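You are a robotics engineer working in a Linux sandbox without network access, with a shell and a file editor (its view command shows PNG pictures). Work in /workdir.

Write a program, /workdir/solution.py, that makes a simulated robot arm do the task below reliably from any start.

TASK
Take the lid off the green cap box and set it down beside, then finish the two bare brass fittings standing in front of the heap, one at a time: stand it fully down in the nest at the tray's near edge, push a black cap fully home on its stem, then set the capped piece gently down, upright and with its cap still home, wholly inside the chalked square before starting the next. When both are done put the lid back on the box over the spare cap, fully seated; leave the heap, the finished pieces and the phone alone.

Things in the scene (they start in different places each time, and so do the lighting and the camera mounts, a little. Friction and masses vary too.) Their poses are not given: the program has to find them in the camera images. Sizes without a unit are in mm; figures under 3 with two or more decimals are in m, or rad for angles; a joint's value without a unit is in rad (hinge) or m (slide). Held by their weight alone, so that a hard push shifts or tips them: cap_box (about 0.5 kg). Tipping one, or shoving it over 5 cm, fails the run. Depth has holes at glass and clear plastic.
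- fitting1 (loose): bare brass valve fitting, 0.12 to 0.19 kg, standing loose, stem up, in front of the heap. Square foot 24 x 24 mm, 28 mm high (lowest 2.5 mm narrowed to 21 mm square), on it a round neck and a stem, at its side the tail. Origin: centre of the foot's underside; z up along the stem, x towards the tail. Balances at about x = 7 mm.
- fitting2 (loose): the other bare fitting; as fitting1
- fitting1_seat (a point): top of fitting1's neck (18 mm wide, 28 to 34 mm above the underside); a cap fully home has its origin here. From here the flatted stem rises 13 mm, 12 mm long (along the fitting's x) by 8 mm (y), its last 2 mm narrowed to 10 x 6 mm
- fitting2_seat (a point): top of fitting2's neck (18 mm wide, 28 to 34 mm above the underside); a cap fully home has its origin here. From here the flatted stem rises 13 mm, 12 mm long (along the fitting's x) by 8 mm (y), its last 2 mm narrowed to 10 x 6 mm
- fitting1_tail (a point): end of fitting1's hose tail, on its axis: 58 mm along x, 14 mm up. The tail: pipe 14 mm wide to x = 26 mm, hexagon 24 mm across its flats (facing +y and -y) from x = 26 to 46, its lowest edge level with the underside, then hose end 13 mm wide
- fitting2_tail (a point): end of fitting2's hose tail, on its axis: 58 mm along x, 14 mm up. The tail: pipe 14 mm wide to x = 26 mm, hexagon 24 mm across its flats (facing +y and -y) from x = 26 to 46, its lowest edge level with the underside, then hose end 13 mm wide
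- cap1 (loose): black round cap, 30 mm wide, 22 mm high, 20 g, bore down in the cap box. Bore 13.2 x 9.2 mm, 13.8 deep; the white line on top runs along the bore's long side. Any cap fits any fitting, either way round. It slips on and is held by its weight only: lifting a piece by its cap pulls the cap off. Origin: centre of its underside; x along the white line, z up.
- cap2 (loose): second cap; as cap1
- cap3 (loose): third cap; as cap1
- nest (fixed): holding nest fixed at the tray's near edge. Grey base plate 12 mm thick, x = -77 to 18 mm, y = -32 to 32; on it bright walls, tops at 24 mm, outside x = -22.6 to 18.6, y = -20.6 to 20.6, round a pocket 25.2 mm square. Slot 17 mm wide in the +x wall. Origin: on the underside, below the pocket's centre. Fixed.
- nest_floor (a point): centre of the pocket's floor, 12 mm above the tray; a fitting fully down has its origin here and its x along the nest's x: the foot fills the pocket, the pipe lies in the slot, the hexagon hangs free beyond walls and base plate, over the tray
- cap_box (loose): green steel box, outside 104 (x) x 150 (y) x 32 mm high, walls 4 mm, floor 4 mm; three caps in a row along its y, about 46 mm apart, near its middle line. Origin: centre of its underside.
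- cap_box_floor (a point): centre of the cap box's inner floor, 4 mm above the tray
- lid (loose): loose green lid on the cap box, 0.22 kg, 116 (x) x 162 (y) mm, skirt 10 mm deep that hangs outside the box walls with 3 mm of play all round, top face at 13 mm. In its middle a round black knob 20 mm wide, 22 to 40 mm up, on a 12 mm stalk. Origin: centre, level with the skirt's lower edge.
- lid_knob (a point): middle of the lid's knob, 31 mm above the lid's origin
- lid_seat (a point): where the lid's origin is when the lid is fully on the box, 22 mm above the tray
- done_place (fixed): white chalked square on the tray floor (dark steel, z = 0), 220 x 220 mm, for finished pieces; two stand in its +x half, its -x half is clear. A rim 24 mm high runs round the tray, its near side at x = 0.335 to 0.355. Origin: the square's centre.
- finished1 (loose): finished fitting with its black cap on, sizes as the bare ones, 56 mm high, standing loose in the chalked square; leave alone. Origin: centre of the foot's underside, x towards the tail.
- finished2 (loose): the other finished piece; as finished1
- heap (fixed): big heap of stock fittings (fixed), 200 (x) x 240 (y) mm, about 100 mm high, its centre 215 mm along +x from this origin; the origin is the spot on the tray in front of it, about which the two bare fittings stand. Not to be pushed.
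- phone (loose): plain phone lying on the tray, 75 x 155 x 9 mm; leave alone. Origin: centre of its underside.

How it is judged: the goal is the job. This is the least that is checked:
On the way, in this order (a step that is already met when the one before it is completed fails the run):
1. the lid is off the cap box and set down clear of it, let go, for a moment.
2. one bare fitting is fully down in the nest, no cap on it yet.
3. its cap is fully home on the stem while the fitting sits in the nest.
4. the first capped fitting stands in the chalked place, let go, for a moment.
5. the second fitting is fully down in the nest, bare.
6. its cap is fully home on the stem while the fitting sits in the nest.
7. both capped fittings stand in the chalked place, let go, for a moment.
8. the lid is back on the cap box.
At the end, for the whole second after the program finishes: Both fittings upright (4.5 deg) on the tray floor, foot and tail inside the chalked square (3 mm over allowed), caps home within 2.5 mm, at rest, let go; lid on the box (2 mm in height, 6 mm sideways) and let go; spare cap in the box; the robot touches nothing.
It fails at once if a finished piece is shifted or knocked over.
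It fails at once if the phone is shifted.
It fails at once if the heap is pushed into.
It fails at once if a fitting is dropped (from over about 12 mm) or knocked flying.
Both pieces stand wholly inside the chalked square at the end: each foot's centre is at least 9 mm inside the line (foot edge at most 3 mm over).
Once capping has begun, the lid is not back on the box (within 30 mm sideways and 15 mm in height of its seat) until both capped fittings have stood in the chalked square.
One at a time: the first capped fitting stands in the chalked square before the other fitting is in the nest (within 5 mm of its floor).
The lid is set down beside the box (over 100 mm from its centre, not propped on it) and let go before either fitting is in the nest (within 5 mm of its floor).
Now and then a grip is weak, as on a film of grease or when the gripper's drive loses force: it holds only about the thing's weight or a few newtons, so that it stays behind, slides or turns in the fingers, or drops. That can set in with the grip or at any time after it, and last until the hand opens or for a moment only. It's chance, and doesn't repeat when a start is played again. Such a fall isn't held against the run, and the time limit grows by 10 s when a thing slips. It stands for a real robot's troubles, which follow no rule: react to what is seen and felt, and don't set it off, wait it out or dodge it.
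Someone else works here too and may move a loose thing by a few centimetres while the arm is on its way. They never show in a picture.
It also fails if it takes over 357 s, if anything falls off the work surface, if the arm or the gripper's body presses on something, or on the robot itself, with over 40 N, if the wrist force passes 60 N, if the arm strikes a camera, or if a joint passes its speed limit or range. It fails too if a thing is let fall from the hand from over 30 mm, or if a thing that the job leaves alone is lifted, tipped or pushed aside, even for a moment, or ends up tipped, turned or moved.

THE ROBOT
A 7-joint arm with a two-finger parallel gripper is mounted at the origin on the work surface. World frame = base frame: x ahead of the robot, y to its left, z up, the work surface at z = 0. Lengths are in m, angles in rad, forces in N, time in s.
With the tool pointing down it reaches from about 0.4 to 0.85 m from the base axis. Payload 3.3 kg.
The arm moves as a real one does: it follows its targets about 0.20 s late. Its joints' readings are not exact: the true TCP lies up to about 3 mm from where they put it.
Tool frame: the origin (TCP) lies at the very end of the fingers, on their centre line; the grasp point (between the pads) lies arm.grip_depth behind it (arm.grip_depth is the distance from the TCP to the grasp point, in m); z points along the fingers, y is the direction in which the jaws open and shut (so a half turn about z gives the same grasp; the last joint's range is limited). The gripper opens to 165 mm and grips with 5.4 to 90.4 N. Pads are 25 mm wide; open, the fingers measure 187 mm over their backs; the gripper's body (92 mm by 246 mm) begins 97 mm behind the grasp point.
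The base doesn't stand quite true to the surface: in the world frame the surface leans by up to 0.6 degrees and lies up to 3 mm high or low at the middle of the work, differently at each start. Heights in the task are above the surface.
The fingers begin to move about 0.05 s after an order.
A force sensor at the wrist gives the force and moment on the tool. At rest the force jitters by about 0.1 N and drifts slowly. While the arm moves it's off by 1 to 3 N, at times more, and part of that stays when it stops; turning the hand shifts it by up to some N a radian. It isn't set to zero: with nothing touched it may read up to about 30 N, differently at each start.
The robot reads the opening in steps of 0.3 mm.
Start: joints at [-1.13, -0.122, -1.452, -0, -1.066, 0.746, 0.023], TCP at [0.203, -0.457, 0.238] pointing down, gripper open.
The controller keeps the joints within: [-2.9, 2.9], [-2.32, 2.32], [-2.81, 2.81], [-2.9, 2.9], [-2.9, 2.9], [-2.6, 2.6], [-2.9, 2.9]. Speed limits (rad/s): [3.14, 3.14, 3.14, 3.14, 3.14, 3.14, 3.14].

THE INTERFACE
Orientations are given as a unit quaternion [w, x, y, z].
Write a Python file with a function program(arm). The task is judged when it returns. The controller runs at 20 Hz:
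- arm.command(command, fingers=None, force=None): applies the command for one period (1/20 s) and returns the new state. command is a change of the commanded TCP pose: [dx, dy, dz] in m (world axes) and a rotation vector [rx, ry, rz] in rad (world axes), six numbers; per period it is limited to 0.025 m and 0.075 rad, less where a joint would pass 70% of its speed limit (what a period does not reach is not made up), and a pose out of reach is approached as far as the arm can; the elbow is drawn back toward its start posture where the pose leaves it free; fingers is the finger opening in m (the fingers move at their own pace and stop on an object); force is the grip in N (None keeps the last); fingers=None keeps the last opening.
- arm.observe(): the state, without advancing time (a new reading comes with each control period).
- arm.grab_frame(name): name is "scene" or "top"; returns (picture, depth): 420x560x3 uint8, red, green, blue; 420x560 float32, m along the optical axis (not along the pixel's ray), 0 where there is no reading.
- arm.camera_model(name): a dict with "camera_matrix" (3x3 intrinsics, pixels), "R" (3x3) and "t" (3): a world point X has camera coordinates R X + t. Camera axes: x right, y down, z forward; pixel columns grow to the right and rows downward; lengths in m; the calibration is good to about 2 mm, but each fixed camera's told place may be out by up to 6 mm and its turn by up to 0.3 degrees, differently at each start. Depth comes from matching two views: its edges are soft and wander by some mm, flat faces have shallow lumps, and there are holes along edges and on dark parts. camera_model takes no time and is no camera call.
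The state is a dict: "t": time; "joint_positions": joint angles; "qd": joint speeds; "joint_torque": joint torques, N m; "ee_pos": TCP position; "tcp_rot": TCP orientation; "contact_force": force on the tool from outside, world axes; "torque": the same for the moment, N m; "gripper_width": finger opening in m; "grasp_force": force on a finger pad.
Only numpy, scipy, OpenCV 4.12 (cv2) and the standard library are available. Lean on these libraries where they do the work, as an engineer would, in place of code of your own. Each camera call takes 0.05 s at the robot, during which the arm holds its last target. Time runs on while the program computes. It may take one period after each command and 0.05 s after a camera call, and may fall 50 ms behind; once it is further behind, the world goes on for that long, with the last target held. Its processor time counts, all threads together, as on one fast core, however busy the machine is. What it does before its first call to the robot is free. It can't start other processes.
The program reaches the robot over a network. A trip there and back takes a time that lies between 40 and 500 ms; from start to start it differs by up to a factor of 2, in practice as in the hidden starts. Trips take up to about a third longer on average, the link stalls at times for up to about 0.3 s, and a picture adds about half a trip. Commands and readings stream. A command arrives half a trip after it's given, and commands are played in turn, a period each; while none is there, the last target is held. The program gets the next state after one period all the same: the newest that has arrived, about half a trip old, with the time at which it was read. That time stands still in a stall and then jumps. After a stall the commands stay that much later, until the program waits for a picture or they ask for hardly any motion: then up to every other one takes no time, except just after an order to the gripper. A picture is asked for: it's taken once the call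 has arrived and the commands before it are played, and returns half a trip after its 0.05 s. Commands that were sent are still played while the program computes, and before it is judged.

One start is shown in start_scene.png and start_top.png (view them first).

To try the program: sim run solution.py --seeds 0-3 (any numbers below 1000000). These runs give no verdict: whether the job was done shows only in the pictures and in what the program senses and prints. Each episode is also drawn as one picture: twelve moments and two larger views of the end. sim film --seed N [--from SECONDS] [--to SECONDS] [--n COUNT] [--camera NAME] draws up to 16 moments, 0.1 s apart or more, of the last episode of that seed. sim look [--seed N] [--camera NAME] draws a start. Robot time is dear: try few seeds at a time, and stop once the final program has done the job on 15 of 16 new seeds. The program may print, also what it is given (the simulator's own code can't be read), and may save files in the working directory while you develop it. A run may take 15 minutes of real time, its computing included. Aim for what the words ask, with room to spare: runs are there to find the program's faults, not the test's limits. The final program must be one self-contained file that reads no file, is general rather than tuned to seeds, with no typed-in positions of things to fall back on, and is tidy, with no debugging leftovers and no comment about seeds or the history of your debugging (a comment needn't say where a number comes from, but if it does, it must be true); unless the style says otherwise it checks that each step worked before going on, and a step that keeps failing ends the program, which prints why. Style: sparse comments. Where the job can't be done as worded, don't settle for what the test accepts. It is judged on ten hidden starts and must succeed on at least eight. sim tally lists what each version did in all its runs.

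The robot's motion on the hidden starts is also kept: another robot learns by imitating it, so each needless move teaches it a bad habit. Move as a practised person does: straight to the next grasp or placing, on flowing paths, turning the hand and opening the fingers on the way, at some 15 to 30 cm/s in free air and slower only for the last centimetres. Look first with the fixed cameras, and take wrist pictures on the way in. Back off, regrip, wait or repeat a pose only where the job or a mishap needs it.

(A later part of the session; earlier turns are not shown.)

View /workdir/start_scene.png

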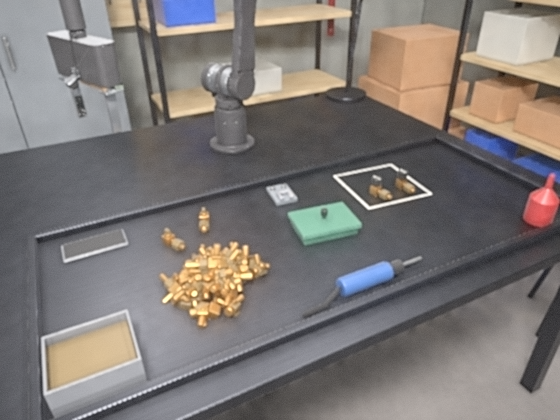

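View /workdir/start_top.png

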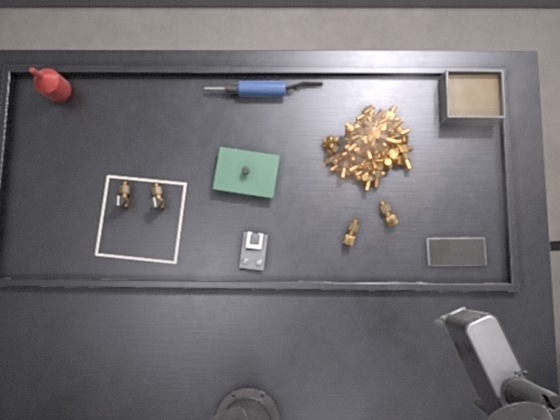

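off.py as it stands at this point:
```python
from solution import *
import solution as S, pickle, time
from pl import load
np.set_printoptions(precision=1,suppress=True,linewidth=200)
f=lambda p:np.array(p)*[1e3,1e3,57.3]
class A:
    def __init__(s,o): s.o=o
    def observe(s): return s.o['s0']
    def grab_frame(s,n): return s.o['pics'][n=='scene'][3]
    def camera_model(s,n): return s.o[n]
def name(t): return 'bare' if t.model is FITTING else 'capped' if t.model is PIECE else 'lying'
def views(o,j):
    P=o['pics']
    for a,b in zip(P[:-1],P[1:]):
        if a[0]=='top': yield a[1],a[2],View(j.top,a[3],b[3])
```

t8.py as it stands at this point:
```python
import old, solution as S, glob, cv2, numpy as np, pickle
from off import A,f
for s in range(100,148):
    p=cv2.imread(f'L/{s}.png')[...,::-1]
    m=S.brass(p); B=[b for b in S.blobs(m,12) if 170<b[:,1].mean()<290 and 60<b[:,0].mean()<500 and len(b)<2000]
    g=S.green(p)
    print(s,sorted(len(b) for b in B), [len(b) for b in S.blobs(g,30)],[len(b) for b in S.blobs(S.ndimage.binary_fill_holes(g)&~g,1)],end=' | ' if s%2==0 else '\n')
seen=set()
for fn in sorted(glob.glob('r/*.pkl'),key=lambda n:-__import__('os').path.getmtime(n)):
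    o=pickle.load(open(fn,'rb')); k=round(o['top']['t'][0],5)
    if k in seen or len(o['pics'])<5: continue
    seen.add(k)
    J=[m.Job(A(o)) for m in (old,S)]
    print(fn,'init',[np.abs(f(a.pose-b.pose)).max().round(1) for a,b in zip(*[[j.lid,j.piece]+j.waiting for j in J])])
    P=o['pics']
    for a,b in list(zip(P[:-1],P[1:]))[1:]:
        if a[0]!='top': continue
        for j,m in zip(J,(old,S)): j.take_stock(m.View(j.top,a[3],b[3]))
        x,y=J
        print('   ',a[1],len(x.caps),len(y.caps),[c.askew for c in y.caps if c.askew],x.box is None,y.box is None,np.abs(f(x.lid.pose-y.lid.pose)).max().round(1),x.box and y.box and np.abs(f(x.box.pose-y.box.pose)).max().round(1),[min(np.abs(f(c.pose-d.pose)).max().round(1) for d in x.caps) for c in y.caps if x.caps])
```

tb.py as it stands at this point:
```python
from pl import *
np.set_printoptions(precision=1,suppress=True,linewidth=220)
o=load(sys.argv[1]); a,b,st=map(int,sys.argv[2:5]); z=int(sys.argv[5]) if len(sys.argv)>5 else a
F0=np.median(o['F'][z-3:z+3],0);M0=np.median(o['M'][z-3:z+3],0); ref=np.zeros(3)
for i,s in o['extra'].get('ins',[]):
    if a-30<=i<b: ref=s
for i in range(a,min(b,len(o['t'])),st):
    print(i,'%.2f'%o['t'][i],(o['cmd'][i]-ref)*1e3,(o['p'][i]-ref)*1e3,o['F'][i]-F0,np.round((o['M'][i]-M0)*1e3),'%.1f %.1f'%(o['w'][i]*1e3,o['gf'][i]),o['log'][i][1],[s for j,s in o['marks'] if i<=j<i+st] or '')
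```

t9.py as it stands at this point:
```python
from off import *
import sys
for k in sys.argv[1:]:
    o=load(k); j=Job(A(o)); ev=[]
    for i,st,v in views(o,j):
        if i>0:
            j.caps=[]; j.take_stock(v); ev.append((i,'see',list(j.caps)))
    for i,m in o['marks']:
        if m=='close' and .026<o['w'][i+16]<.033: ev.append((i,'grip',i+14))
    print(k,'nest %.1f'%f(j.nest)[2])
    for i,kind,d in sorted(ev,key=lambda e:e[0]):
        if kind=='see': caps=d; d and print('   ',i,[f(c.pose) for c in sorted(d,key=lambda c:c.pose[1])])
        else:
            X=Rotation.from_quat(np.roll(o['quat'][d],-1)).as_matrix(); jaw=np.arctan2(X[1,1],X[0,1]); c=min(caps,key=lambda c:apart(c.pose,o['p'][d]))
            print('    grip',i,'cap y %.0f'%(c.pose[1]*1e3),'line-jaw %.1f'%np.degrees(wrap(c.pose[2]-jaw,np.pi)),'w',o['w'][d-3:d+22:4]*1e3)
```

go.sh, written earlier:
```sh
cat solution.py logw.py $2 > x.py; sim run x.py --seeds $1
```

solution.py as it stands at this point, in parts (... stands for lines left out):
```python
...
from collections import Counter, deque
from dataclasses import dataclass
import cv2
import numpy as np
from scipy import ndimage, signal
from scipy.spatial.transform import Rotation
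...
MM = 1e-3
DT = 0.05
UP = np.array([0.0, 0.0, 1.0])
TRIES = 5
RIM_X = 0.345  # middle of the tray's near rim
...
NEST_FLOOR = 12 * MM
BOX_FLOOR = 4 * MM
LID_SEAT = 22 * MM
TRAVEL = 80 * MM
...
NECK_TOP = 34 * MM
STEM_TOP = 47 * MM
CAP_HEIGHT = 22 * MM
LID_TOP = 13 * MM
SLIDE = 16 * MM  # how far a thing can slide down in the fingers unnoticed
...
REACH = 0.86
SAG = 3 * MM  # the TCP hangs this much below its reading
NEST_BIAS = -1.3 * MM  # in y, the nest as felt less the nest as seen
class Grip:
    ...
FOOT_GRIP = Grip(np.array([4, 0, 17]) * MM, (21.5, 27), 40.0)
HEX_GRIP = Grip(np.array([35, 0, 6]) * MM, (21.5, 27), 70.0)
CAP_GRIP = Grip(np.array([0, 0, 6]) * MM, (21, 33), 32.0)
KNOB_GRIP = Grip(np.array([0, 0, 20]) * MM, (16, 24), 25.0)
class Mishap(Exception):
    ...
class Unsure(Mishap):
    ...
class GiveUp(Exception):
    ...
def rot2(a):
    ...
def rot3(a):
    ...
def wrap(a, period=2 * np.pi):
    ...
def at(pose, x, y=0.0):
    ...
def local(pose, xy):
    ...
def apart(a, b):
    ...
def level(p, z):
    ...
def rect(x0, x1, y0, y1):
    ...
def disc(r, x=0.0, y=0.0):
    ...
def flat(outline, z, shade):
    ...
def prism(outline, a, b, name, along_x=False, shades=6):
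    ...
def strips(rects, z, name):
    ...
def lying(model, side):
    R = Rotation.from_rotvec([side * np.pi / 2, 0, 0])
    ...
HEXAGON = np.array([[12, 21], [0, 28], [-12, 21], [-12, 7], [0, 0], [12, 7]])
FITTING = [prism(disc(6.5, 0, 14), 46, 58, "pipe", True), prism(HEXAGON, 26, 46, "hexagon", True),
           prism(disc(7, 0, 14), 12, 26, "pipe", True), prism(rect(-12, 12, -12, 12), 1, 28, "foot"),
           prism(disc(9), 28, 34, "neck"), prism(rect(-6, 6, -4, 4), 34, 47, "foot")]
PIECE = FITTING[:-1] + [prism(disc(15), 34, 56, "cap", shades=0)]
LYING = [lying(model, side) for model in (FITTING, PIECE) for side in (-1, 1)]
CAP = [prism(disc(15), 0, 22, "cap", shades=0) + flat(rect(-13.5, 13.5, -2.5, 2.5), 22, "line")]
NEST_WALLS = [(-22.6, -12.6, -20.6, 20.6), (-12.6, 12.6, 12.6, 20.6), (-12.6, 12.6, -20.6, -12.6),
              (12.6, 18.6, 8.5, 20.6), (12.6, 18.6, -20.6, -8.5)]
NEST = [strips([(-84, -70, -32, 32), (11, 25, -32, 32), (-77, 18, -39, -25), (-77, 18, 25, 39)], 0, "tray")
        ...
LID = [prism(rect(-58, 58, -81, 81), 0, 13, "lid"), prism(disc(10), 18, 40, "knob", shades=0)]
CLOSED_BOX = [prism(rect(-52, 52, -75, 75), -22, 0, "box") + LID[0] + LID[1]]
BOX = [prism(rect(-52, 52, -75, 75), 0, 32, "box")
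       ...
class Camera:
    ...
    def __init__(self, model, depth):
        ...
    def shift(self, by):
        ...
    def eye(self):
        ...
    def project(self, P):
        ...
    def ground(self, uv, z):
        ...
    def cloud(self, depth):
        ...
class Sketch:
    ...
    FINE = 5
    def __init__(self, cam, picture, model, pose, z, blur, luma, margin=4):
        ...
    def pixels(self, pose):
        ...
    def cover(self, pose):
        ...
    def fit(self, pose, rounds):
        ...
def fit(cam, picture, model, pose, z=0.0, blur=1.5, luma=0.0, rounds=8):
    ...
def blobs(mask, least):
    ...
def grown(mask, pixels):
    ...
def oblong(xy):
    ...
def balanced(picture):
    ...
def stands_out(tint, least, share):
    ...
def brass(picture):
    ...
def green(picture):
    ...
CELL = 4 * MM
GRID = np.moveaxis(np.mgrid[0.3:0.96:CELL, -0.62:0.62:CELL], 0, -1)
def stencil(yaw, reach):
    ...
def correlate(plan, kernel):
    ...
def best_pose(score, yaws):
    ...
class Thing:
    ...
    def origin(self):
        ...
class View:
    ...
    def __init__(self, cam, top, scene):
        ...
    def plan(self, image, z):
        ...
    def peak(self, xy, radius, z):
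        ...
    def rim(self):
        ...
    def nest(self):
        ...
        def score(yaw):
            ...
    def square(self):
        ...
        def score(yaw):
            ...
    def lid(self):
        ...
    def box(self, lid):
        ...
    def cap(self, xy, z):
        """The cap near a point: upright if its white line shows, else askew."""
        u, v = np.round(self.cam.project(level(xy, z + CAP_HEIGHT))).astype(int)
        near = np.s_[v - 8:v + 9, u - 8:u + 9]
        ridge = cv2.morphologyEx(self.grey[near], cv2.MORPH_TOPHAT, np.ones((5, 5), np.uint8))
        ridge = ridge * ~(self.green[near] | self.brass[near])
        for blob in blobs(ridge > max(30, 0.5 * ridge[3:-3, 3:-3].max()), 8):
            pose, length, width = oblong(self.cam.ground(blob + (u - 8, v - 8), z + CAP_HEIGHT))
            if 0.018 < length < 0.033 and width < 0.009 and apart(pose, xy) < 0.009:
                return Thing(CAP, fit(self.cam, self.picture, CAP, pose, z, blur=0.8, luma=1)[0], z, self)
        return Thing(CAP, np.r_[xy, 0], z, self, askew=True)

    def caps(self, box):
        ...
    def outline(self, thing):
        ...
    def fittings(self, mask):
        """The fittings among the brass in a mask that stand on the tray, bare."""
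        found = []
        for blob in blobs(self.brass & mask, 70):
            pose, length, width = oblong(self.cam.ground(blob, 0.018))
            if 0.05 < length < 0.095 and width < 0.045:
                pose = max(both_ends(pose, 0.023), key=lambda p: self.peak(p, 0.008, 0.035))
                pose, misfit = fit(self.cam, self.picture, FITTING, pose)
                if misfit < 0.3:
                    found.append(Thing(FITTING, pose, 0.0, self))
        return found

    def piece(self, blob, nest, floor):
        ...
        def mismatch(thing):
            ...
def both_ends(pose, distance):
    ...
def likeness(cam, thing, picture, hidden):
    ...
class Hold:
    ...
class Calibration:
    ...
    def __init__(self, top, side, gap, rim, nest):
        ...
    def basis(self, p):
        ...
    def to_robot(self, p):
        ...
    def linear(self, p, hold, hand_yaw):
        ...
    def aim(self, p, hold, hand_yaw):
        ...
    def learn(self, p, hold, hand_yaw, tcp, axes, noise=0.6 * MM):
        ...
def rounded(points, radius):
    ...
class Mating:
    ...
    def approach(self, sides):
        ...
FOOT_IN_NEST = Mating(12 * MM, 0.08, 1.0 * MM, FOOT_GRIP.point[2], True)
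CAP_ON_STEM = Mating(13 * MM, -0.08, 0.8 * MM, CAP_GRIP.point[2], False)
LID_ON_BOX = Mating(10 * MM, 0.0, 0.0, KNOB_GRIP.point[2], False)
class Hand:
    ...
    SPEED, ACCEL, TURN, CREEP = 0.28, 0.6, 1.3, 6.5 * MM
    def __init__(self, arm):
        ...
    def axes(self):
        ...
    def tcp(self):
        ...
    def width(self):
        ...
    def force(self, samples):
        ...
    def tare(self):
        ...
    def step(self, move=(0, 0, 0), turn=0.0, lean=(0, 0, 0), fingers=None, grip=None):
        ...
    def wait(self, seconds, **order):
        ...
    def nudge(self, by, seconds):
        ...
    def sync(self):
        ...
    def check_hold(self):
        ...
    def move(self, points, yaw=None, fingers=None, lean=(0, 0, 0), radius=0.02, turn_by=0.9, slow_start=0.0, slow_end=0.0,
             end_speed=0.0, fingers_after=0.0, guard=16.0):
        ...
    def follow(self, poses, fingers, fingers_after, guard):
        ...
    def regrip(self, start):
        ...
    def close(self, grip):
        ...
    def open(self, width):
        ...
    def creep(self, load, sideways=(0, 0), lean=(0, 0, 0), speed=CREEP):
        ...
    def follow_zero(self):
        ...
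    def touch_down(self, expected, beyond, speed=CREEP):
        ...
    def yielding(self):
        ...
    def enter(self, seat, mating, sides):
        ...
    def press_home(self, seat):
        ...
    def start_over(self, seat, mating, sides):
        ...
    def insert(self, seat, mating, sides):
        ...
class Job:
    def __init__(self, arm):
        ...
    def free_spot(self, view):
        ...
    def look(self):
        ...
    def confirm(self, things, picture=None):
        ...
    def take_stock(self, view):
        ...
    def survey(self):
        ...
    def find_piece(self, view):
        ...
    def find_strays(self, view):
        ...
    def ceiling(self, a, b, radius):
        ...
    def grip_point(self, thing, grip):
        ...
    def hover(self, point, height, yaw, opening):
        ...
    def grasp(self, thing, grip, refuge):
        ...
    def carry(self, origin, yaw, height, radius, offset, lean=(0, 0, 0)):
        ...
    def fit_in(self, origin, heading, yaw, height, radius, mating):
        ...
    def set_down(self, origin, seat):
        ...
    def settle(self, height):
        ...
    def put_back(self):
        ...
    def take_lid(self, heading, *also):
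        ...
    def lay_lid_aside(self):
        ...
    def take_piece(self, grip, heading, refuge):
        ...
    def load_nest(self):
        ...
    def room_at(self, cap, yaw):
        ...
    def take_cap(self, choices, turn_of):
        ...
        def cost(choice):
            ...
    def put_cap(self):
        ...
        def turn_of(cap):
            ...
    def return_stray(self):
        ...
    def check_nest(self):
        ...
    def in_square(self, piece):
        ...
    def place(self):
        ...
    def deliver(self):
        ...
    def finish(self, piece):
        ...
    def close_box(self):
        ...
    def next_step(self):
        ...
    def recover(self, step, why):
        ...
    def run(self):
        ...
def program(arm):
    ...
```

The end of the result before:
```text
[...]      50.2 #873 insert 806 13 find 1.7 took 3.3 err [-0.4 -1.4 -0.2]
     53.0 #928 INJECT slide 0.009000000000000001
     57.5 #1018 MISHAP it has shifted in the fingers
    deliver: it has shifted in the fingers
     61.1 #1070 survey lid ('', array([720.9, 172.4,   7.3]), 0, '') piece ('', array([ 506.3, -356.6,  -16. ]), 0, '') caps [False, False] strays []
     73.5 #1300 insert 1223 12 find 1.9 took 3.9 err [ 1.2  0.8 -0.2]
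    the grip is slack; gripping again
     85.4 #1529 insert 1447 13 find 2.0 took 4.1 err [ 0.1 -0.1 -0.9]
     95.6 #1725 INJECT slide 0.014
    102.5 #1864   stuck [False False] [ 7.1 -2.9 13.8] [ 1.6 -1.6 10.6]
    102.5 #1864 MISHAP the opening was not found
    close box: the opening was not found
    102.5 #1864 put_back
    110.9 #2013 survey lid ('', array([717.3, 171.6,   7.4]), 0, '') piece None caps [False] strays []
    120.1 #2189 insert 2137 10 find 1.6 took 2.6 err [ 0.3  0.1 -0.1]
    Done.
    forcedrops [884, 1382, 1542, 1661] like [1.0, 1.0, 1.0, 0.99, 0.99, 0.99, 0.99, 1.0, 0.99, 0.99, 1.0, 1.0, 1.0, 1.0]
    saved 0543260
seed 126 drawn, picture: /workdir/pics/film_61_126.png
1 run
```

```bash
cd /workdir && cat > t8.py <<'E'
from off import *
T=[]
for k in ('0046299','0543260'):
    o=load(k); j=Job(A(o)); V=[v for _,_,v in views(o,j)]
    row=[]
    for v in V[1:4]:
        j.take_stock(v); u,w=j.top.project(level(j.box.pose,.02)).astype(int); s=np.s_[w-28:w+28,u-38:u+38]
        print([(c.askew,f(c.pose)) for c in j.caps])
        row.append(v.picture[s])
    row.append(np.dstack([v.green[s].astype(np.uint8)*255]*3))
    T.append(np.hstack(row))
cv2.imwrite('v2.png',cv2.resize(np.vstack(T),None,fx=6,fy=6,interpolation=0)[...,::-1])
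E
python t8.py; python tb.py 0543260 276 288 2;python tb.py 0543260 611 623 2
```

View /workdir/v2.png

```text
[(False, array([650.3,  45.4,  24.3])), (False, array([653. ,  -3.4, -13.2])), (False, array([643.9, -48.8,  21. ]))]
[(False, array([650.5,  45.5,  23.9])), (True, array([654.8,  -4.5,   0. ])), (False, array([643.1, -49.1,  20.8]))]
[(False, array([650.7,  45.5,  23.4])), (True, array([654.8,  -4.5,   0. ])), (False, array([643.1, -49.1,  20.8]))]
[(False, array([635.6, -32. , -25.7])), (False, array([642. , -75.9,  39.4])), (False, array([633. ,  17. ,  -8.1]))]
[(False, array([641.7, -76.2,  39.4])), (False, array([635.7, -32.1, -27. ])), (False, array([633. ,  17.1,  -9. ]))]
[(False, array([635.7, -31.9, -26.7])), (False, array([641.8, -76.1,  40.5])), (False, array([633.2,  17. ,  -7.8]))]
276 16.44 [ 476.4 -241.    28. ] [ 477.1 -240.5   29.1] [ 0.2  0.  -0.1] [ 5. -2.  4.] 55.0 0.0 0.0 
278 16.51 [ 476.4 -241.    28. ] [ 477.1 -240.5   29.2] [-0. -0. -0.] [-0. -8. 11.] 55.0 0.0 0.0 
280 16.64 [ 476.4 -241.    28. ] [ 477.  -240.4   29.2] [0.  0.  0.3] [ -5. -10.  11.] 54.1 0.0 0.0 
282 16.73 [ 476.4 -241.    28. ] [ 477.  -240.4   29.2] [-0.1 -0.1  0.2] [-10.   1.  19.] 36.8 0.0 0.0 
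284 16.85 [ 476.4 -241.    28. ] [ 477.  -240.7   30.5] [0.9 0.9 1.6] [102. -48.   1.] 16.1 70.1 0.0 
286 16.92 [ 476.4 -241.1   28.2] [ 477.1 -240.7   30.4] [0.1 0.3 2.1] [ 41. -44.  21.] 16.1 70.2 None ['MISHAP', 'open']
611 35.72 [634.  -28.3  24.2] [634.4 -27.8  25.4] [ 0.1  0.2 -0. ] [-3.  3. -1.] 48.1 0.0 0.0 
613 35.83 [634.  -28.3  24.2] [634.4 -27.8  25.5] [-0.4 -0.   0.3] [-36. -42.  -1.] 33.5 0.3 0.0 
615 35.90 [634.  -28.3  24.2] [635.2 -27.8  27.2] [ 0.8  0.5 12.4] [ 68. 383.   1.] 15.2 6.0 0.0 
617 36.02 [634.  -28.3  24.2] [635.7 -28.   27.7] [-0.6  0.7  5.3] [127. 146.   4.] 1.2 2.4 0.0 
619 36.03 [634.  -28.3  24.2] [635.6 -28.   27.7] [-1.4  0.6  6. ] [127. 171. -12.] 0.9 3.3 0.0 
621 36.20 [634.  -28.3  24.5] [635.7 -28.   27.7] [-1.   0.2  5.2] [ 73. 175.  -8.] 0.6 2.7 None ['MISHAP']
```

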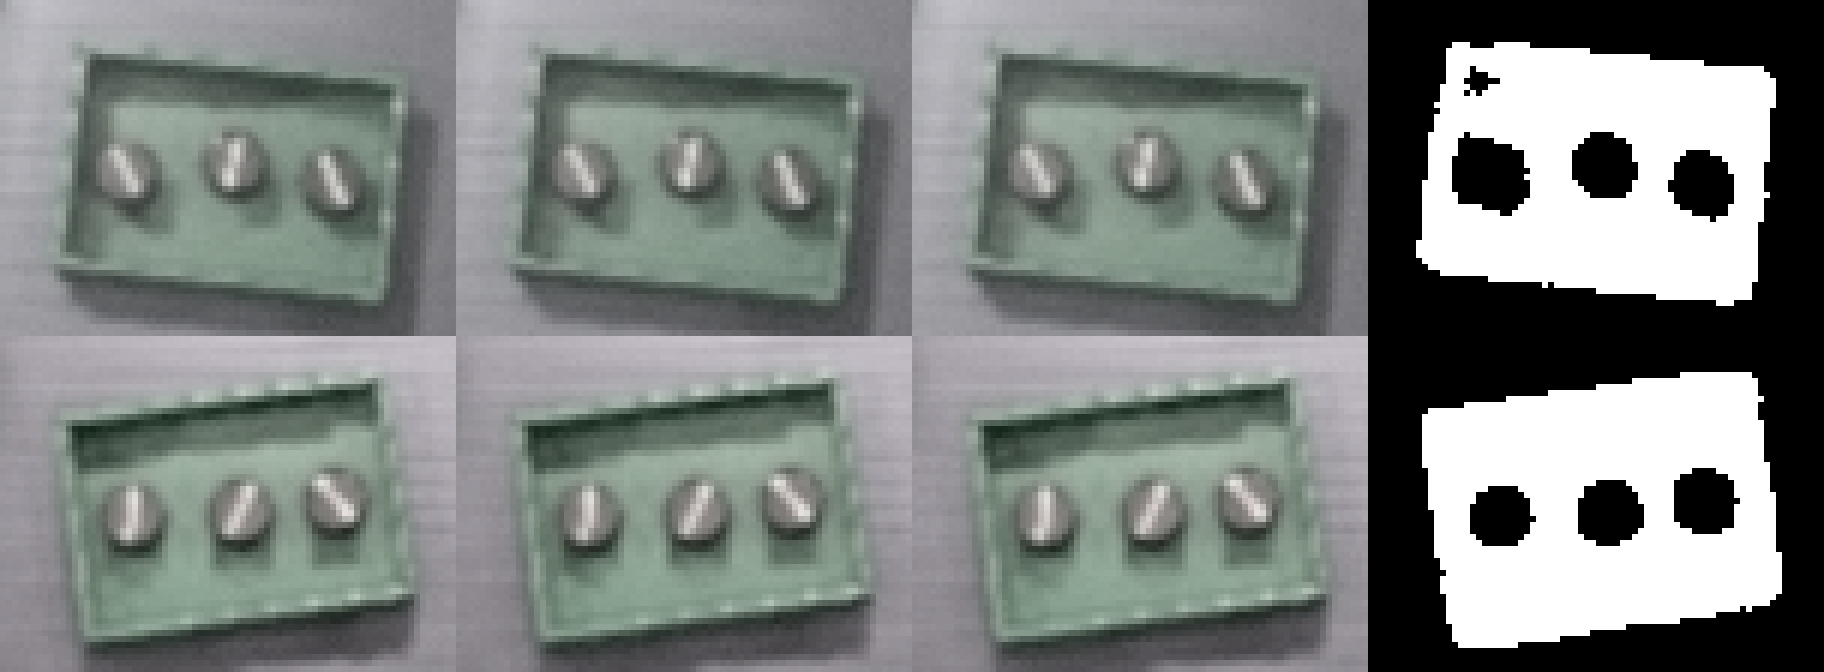

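```bash
cd /workdir && python - <<'E'
exec(open('ed.py').read())
cut('        for blob in blobs(ridge > max(30','                return Thing(CAP, fit','''        for blob in blobs(ridge > max(24, 0.45 * ridge[4:-4, 4:-4].max()), 8):
            points, weights = self.cam.ground(blob + (u - 8, v - 8), z + CAP_HEIGHT), ridge[blob[:, 1], blob[:, 0]]
            spread, axes = np.linalg.eigh(np.cov(points.T, aweights=weights))
            pose = np.r_[np.average(points, 0, weights), wrap(np.arctan2(axes[1, 1], axes[0, 1]), np.pi)]
            if 5.5 * MM < spread[1] ** 0.5 < 11 * MM and spread[0] < 0.25 * spread[1] and apart(pose, xy) < 0.009:
''')
save()
E
cat > t9.py <<'E'
import old, solution as S, glob, cv2, numpy as np, pickle,os
from off import A,f
_e=np.linalg.eigh; SP=[]
def e(m):
    r=_e(m); SP.append((r[0]**.5*1e3).round(1).tolist()); return r
np.linalg.eigh=e
seen=set()
for fn in sorted(glob.glob('r/*.pkl'),key=lambda n:-os.path.getmtime(n)):
    o=pickle.load(open(fn,'rb')); k=round(o['top']['t'][0],5)
    if k in seen or len(o['pics'])<7: continue
    seen.add(k)
    J=[m.Job(A(o)) for m in (old,S)]
    P=o['pics']
    for a,b in list(zip(P[:-1],P[1:]))[1:]:
        if a[0]!='top': continue
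        SP.clear()
        for j,m in zip(J,(old,S)): j.take_stock(m.View(j.top,a[3],b[3]))
        x,y=J
        print(fn,a[1],len(x.caps),len(y.caps),[c.askew for c in y.caps if c.askew],max([min(np.abs(f(c.pose-d.pose)).max().round(1) for d in x.caps) for c in y.caps if x.caps]+[0]),SP)
E
python t9.py
```

```text
r/0543260.pkl 232 3 3 [] 0.3 [[1.6, 7.0], [1.7, 6.8], [1.6, 7.5]]
r/0543260.pkl 341 3 3 [] 1.1 [[1.7, 6.8], [1.6, 7.0], [1.5, 7.3]]
r/0543260.pkl 369 3 3 [] 1.5 [[1.6, 7.5], [1.7, 6.8], [1.6, 7.3]]
r/0543260.pkl 684 3 3 [] 0.4 [[1.7, 6.8], [1.5, 7.5], [1.5, 7.3]]
r/0543260.pkl 1070 2 2 [] 0.7 [[1.7, 6.8], [1.6, 7.3]]
r/0543260.pkl 1135 2 2 [] 0.7 [[1.7, 6.9], [1.5, 7.3]]
r/0543260.pkl 2013 1 1 [] 0.9 [[1.5, 7.8]]
r/0543260.pkl 2216 1 1 [] 0.9 []
r/0046299.pkl 231 0 3 [] 0 [[1.6, 6.7], [1.5, 6.5], [1.7, 6.9]]
r/0046299.pkl 475 0 3 [] 0 [[1.6, 6.7], [1.5, 6.8], [1.7, 6.8]]
r/0046299.pkl 504 0 3 [] 0 [[1.6, 6.9], [1.5, 6.7], [1.7, 6.9]]
r/0046299.pkl 951 0 3 [] 0 [[1.8, 7.4], [1.5, 6.7], [1.7, 6.9]]
r/0046299.pkl 1337 0 2 [] 0 [[1.8, 7.5], [1.5, 6.5]]
r/0046299.pkl 1403 0 2 [] 0 [[1.8, 7.4], [1.5, 6.5]]
r/0046299.pkl 2286 0 1 [] 0 [[1.5, 6.8]]
r/0046299.pkl 2489 0 1 [] 0 []
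r/8941741.pkl 185 0 0 [] 0 []
r/8941741.pkl 399 3 3 [] 0.4 [[1.8, 6.8], [1.7, 6.2], [1.6, 7.2]]
r/8941741.pkl 942 2 2 [] 0.6 [[1.9, 6.8], [1.7, 6.1]]
r/8941741.pkl 942 2 2 [] 0.5 [[1.8, 6.8], [1.7, 6.1]]
r/8755447.pkl 221 3 3 [] 1.2 [[1.8, 6.7], [1.8, 6.9], [1.8, 6.5]]
r/8755447.pkl 796 2 2 [] 0.3 [[1.9, 6.8], [1.8, 6.1]]
r/8755447.pkl 1499 2 2 [] 0.3 []
r/8754960.pkl 227 3 3 [] 0.4 [[1.9, 6.2], [1.6, 6.8], [1.7, 6.4]]
r/8754960.pkl 780 2 2 [] 0.4 [[1.9, 6.2], [1.7, 6.7]]
r/8754960.pkl 1122 2 2 [] 0.6 [[1.7, 6.9], [1.6, 6.9]]
r/8754960.pkl 1655 2 2 [] 0.6 []
r/8675926.pkl 224 3 3 [] 0.8 [[1.9, 6.8], [1.8, 7.0], [2.2, 6.3]]
r/8675926.pkl 805 2 2 [] 0.2 [[1.7, 6.9], [1.8, 6.9]]
r/8675926.pkl 1496 2 2 [] 0.2 []
r/8666752.pkl 227 3 3 [] 1.5 [[1.8, 7.5], [1.7, 7.0], [1.9, 6.3]]
r/8666752.pkl 772 2 2 [] 1.0 [[1.8, 7.3], [2.0, 6.2]]
r/8666752.pkl 1456 2 2 [] 1.0 []
r/8340326.pkl 218 3 3 [] 0.2 [[1.9, 7.6], [1.7, 7.2], [1.8, 6.4]]
r/8340326.pkl 1706 3 3 [] 0.2 []
r/8248743.pkl 222 3 3 [] 0.3 [[1.9, 6.7], [1.9, 6.4], [1.8, 6.5]]
r/8248743.pkl 1297 3 3 [] 0.3 []
r/8244029.pkl 226 3 3 [] 0.3 [[1.8, 7.3], [1.8, 6.7], [1.9, 6.6]]
r/8244029.pkl 1321 3 3 [] 0.3 []
r/8228965.pkl 227 3 3 [] 0.4 [[1.8, 8.0], [1.7, 7.6], [1.7, 7.2]]
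r/8228965.pkl 1302 3 3 [] 0.4 []
r/7053674.pkl 228 3 3 [] 0.5 [[2.0, 7.4], [1.9, 7.0], [1.8, 6.9]]
r/7053674.pkl 794 2 2 [] 0.4 [[2.0, 7.4], [1.9, 6.7]]
r/7053674.pkl 1410 1 1 [] 0.3 [[1.7, 6.4]]
r/7053674.pkl 1623 1 1 [] 0.3 []
r/6901443.pkl 240 3 3 [] 0.7 [[2.1, 7.5], [1.8, 6.3], [1.8, 7.2]]
r/6901443.pkl 298 3 3 [] 0.4 [[2.0, 7.5], [1.8, 6.3], [1.8, 7.1]]
r/6901443.pkl 1109 2 2 [] 0.3 [[2.1, 7.5], [1.8, 7.2]]
r/6901443.pkl 1538 2 2 [] 1.0 [[1.8, 6.9], [1.8, 7.1]]
r/6901443.pkl 1565 2 2 [] 0.2 [[2.1, 7.4], [1.8, 7.1]]
r/6901443.pkl 2199 1 1 [] 0.6 [[1.8, 7.2]]
r/6901443.pkl 2413 1 1 [] 0.6 []
r/6809242.pkl 234 3 3 [] 0.5 [[2.0, 7.7], [1.8, 6.9], [1.8, 6.3]]
r/6809242.pkl 566 3 3 [] 0.8 [[2.0, 7.3], [1.8, 7.0], [1.9, 6.3]]
r/6809242.pkl 1094 2 2 [] 0.5 [[1.8, 6.9], [1.8, 6.3]]
r/6809242.pkl 1810 2 2 [] 0.5 []
r/6698623.pkl 234 3 3 [] 0.3 [[1.9, 7.3], [1.8, 7.1], [1.8, 6.8]]
r/6698623.pkl 817 2 2 [] 0.3 [[1.8, 7.1], [1.8, 6.8]]
r/6698623.pkl 1547 2 2 [] 0.3 []
```

```bash
cd /workdir && sed -i 's/if 5.5 \* MM < spread\[1\] \*\* 0.5 < 11 \* MM and spread\[0\] < 0.25/if 5 * MM < spread[1] ** 0.5 < 11 * MM and spread[0] < 0.3/' solution.py; ls d | wc -l; ls d | head -3; cat probe0.py; cat t7.py
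```

```text
4
s0.pkl
s1.pkl
s2.pkl
import numpy as np, pickle, time, os
def program(arm):
    s=arm.observe(); print(s, arm.grip_depth, [a for a in dir(arm) if not a.startswith('_')])
    out={'s':s}
    for n in ('top','scene'):
        out[n+'_m']=arm.camera_model(n); print(out[n+'_m'])
        out[n]=[]
        for i in range(4):
            out[n].append(arm.grab_frame(n)); print(arm.observe()['t'])
    k=len(os.listdir('/workdir/d'))
    pickle.dump(out,open('/workdir/d/s%d.pkl'%k,'wb'))
from off import *
for k in ('2983042','2615943','2777123'):
    o=load(k); j=Job(A(o)); print(k,f(j.nest))
    for i,st,v in views(o,j):
        if i>0 and st['ee_pos'][0]<.35:
            t=time.process_time(); j.take_stock(v); j.find_piece(v); j.find_strays(v); print(i,name(j.piece),f(j.piece.pose),j.piece.z,j.strays and f(j.strays[0].pose),'%.2f'%(time.process_time()-t))
```

```bash
cd /workdir && cat > p1.py <<'E'
import pickle,os
def program(arm):
    s=arm.observe(); P=[(n,0,s,arm.grab_frame(n)) for n in ('top','scene')]
    k=len(os.listdir('/workdir/d'))
    pickle.dump(dict(s0=s,pics=P,top=arm.camera_model('top'),scene=arm.camera_model('scene')),open('/workdir/d/q%d_%d.pkl'%(k,abs(s['contact_force'][0])*1e4),'wb'))
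E
sim run p1.py --seeds 106,108,113,114,117,121,125,127,131,132,134,135,137,138,143,147 | tail -1
cat > t8.py <<'E'
from off import *
import glob
T=[]
for fn in sorted(glob.glob('d/q*')):
    o=pickle.load(open(fn,'rb')); j=Job(A(o)); im=cv2.resize(o['pics'][0][3][0],None,fx=2,fy=2,interpolation=cv2.INTER_CUBIC)
    def poly(pose,r,z,c):
        uv=j.top.project(np.array([level(at(pose,*(q*MM)),z) for q in rect(*r)])); cv2.polylines(im,[np.round((uv*2+.5)*8).astype(np.int32)],True,c,1,cv2.LINE_AA,3)
    poly(j.nest,(-77,18,-32,32),.012,(255,0,0)); poly(j.nest,(-12.6,12.6,-12.6,12.6),.024,(255,0,0)); poly(j.square,(-110,110,-110,110),0,(255,0,0))
    poly(j.lid.pose,(-58,58,-81,81),.035,(255,0,0)); poly(j.lid_spot,(-58,58,-81,81),.013,(0,0,255))
    for p in [j.piece]+j.waiting: poly(p.pose,(-12,58,-12,12),.02,(0,0,255)); poly(p.pose,(-12,12,-12,12),.028,(0,0,255))
    v=j.lid.view; print(fn,j.lid.z,[round(fit(j.top,v.picture,FITTING,p.pose)[1],2) for p in [j.piece]+j.waiting],j.cal.mean[[0,4,5,8]]*1e3)
    T.append(cv2.resize(im[220:590,190:900],None,fx=.7,fy=.7,interpolation=cv2.INTER_AREA))
cv2.imwrite('v2.png',np.vstack([np.hstack(T[i:i+4]) for i in range(0,16,4)])[...,::-1])
E
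python t8.py
```

View /workdir/v2.png

```text
16 run
d/q10_64190.pkl 0.022 [np.float64(0.11), np.float64(0.12)] [5.7 6.  1.3 2.7]
d/q11_53788.pkl 0.022 [np.float64(0.11), np.float64(0.11)] [-1.3 -2.6  1.3  3.8]
d/q12_77837.pkl 0.022 [np.float64(0.1), np.float64(0.11)] [ 5.3  0.9 -0.2  1.8]
d/q13_174592.pkl 0.022 [np.float64(0.2), np.float64(0.19)] [-3.4  1.3 -0.4  2.4]
d/q14_217718.pkl 0.022 [np.float64(0.13), np.float64(0.13)] [2.5 5.4 0.9 2. ]
d/q15_145832.pkl 0.022 [np.float64(0.12), np.float64(0.15)] [ 3.7  4.  -1.9  2.1]
d/q16_15666.pkl 0.022 [np.float64(0.12), np.float64(0.15)] [ 3.3 -2.2  0.5  3.1]
d/q17_2304.pkl 0.022 [np.float64(0.16), np.float64(0.11)] [-1.   0.9 -0.5  2.4]
d/q18_55291.pkl 0.022 [np.float64(0.13), np.float64(0.13)] [-0.2 -2.   1.1  2.3]
d/q19_7266.pkl 0.022 [np.float64(0.15), np.float64(0.12)] [ 2.8 -0.9 -0.1  2.5]
d/q4_18979.pkl 0.022 [np.float64(0.12), np.float64(0.13)] [4.8 6.2 1.2 1.9]
d/q5_65598.pkl 0.022 [np.float64(0.12), np.float64(0.1)] [-6.4  0.6 -1.9  2.6]
d/q6_112150.pkl 0.022 [np.float64(0.11), np.float64(0.12)] [0.5 4.1 0.5 2.6]
d/q7_11300.pkl 0.022 [np.float64(0.13), np.float64(0.1)] [0.4 1.  3.2 2.8]
d/q8_71812.pkl 0.022 [np.float64(0.11), np.float64(0.11)] [ 2.6 -3.3  3.1  2.9]
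d/q9_100921.pkl 0.022 [np.float64(0.13), np.float64(0.18)] [ 5.6 -0.2 -1.5  1.6]
```

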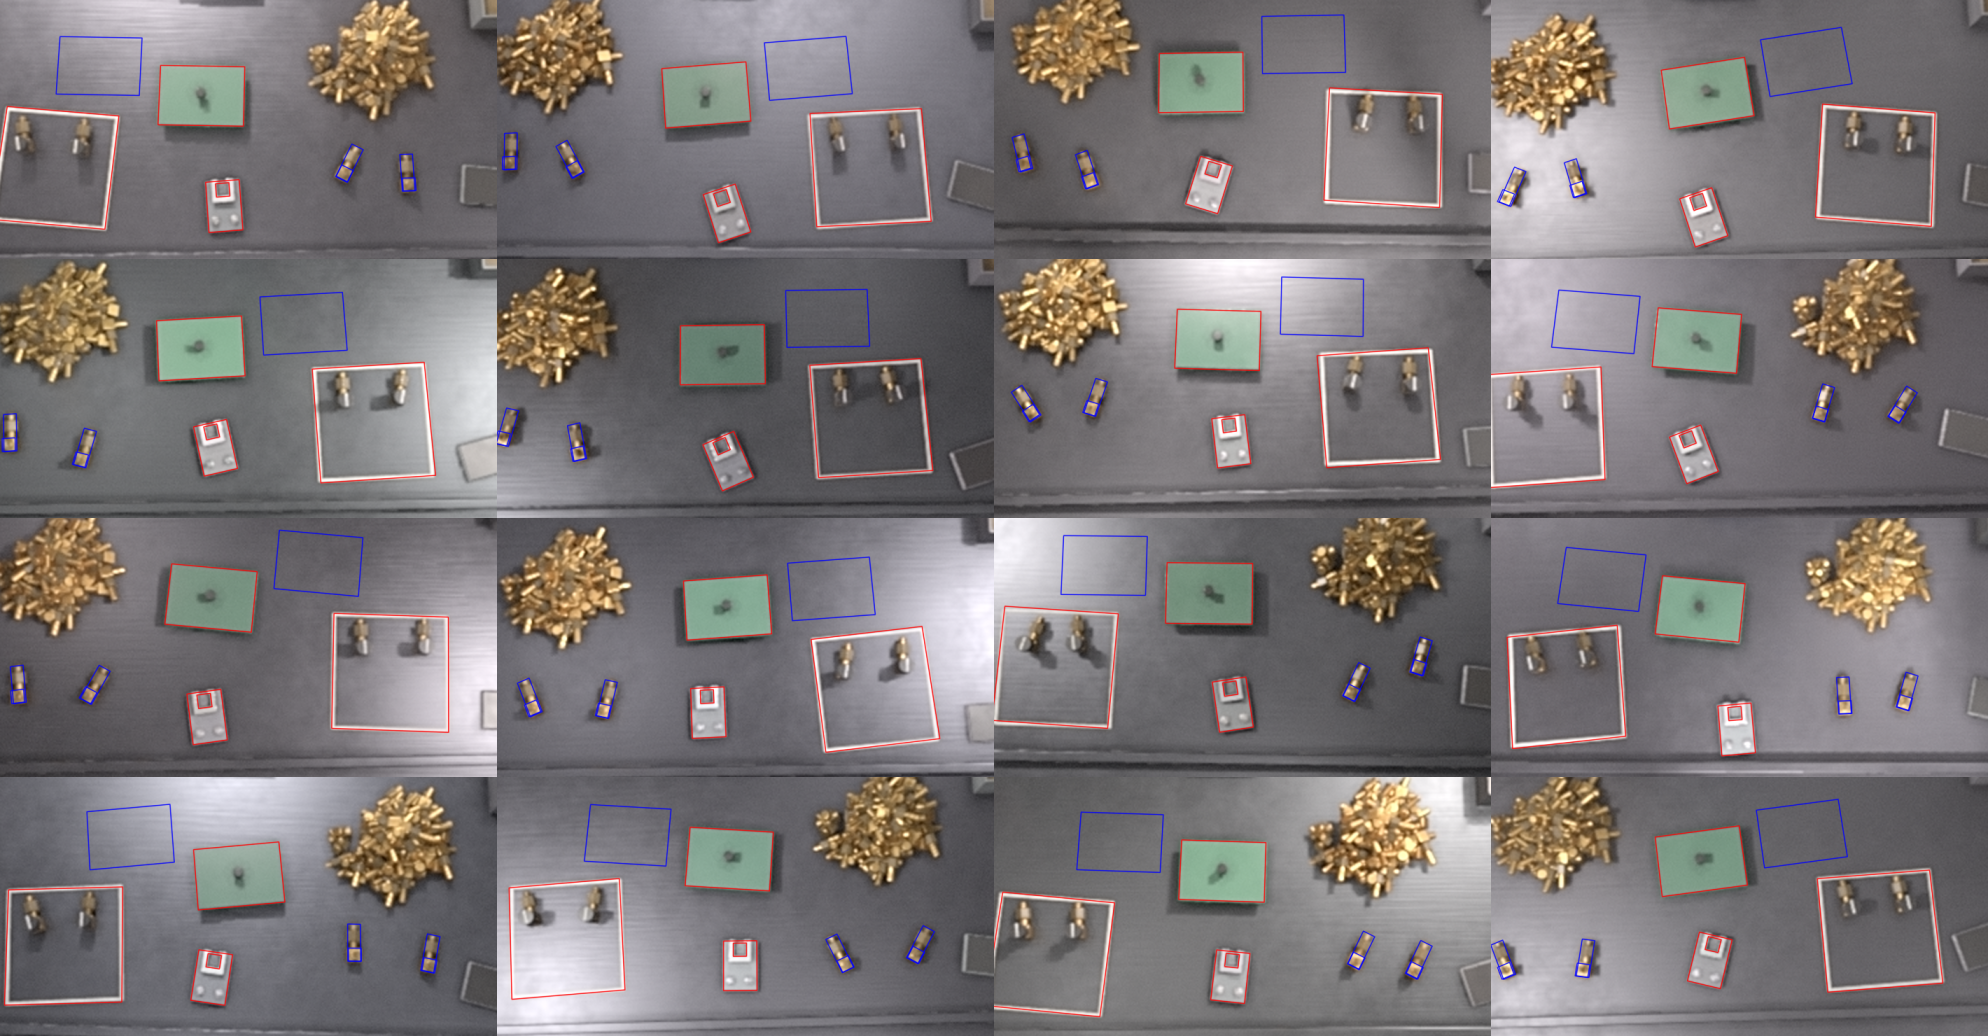

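```bash
cd /workdir && sed -i 's/if misfit < 0.3:/if misfit < 0.35:/' solution.py && cat > i2.py <<'E'

_g=Job.grasp; _st=dict(done=set(),arm=None,n=0)
def _gr(s,thing,grip,refuge):
    _g(s,thing,grip,refuge)
    key={KNOB_GRIP:'lid2' if s.piece is None else 'lid',FOOT_GRIP:'foot',CAP_GRIP:'cap',HEX_GRIP:'hex'}[grip]
    _st['arm']=None
    if key in DROPS and key not in _st['done']:
        _st['done'].add(key); _st['arm']=(s.hand,s.hand.p.copy(),DROPS[key],s.hand.width,key)
Job.grasp=_gr
def _inject(s,c,f,F):
    a=_st['arm']
    if a and apart(a[0].p,a[1])>a[2]:
        _say('INJECT drop',a[4]); _st['n']=4; _st['w']=a[3]; _st['arm']=None
    if _st['n']:
        _st['n']-=1; return c,(_st['w']+.002 if _st['n'] else 0.0),F
    return c,f,F
E
(cat i2.py; echo "DROPS=dict(lid=.09,cap=.13,lid2=.17)") > i2a.py; (cat i2.py; echo "DROPS=dict(foot=.14,hex=.17,cap=.09)") > i2b.py;  sh go.sh 114 i2a.py; sh go.sh 137 i2b.py
```

```text
seed 114: ran (13.63 s, 0.28 s of it while the program computed)
  peaks (forces smoothed over 0.04 s; joint_speed as a share of its limit): {'wrist_N': 3.61, 'joint_speed': 0.19}
  printed:
      7.0 #117 INJECT drop lid
      7.6 #129 MISHAP it slipped from the fingers
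    lay lid aside: it slipped from the fingers
      7.6 #129 put_back
    Stopped: the lid is lost
    forcedrops [] like [1.0]
    saved 0866197
seed 114 drawn, picture: /workdir/pics/film_78_114.png
1 run
seed 137: ran (23.72 s, 0.76 s of it while the program computed)
  peaks (forces smoothed over 0.04 s; joint_speed as a share of its limit): {'wrist_N': 8.69, 'joint_speed': 0.37}
  printed:
     13.5 #227 learn [0, 1] [-0.6  1.6] 
     16.6 #289 INJECT drop foot
     17.2 #301 MISHAP it slipped from the fingers
    load nest: it slipped from the fingers
     17.2 #301 put_back
    Stopped: the fitting has fallen on its side
    forcedrops [] like [1.0, 1.0]
    saved 0980366
seed 137 drawn, picture: /workdir/pics/film_79_137.png
1 run
```

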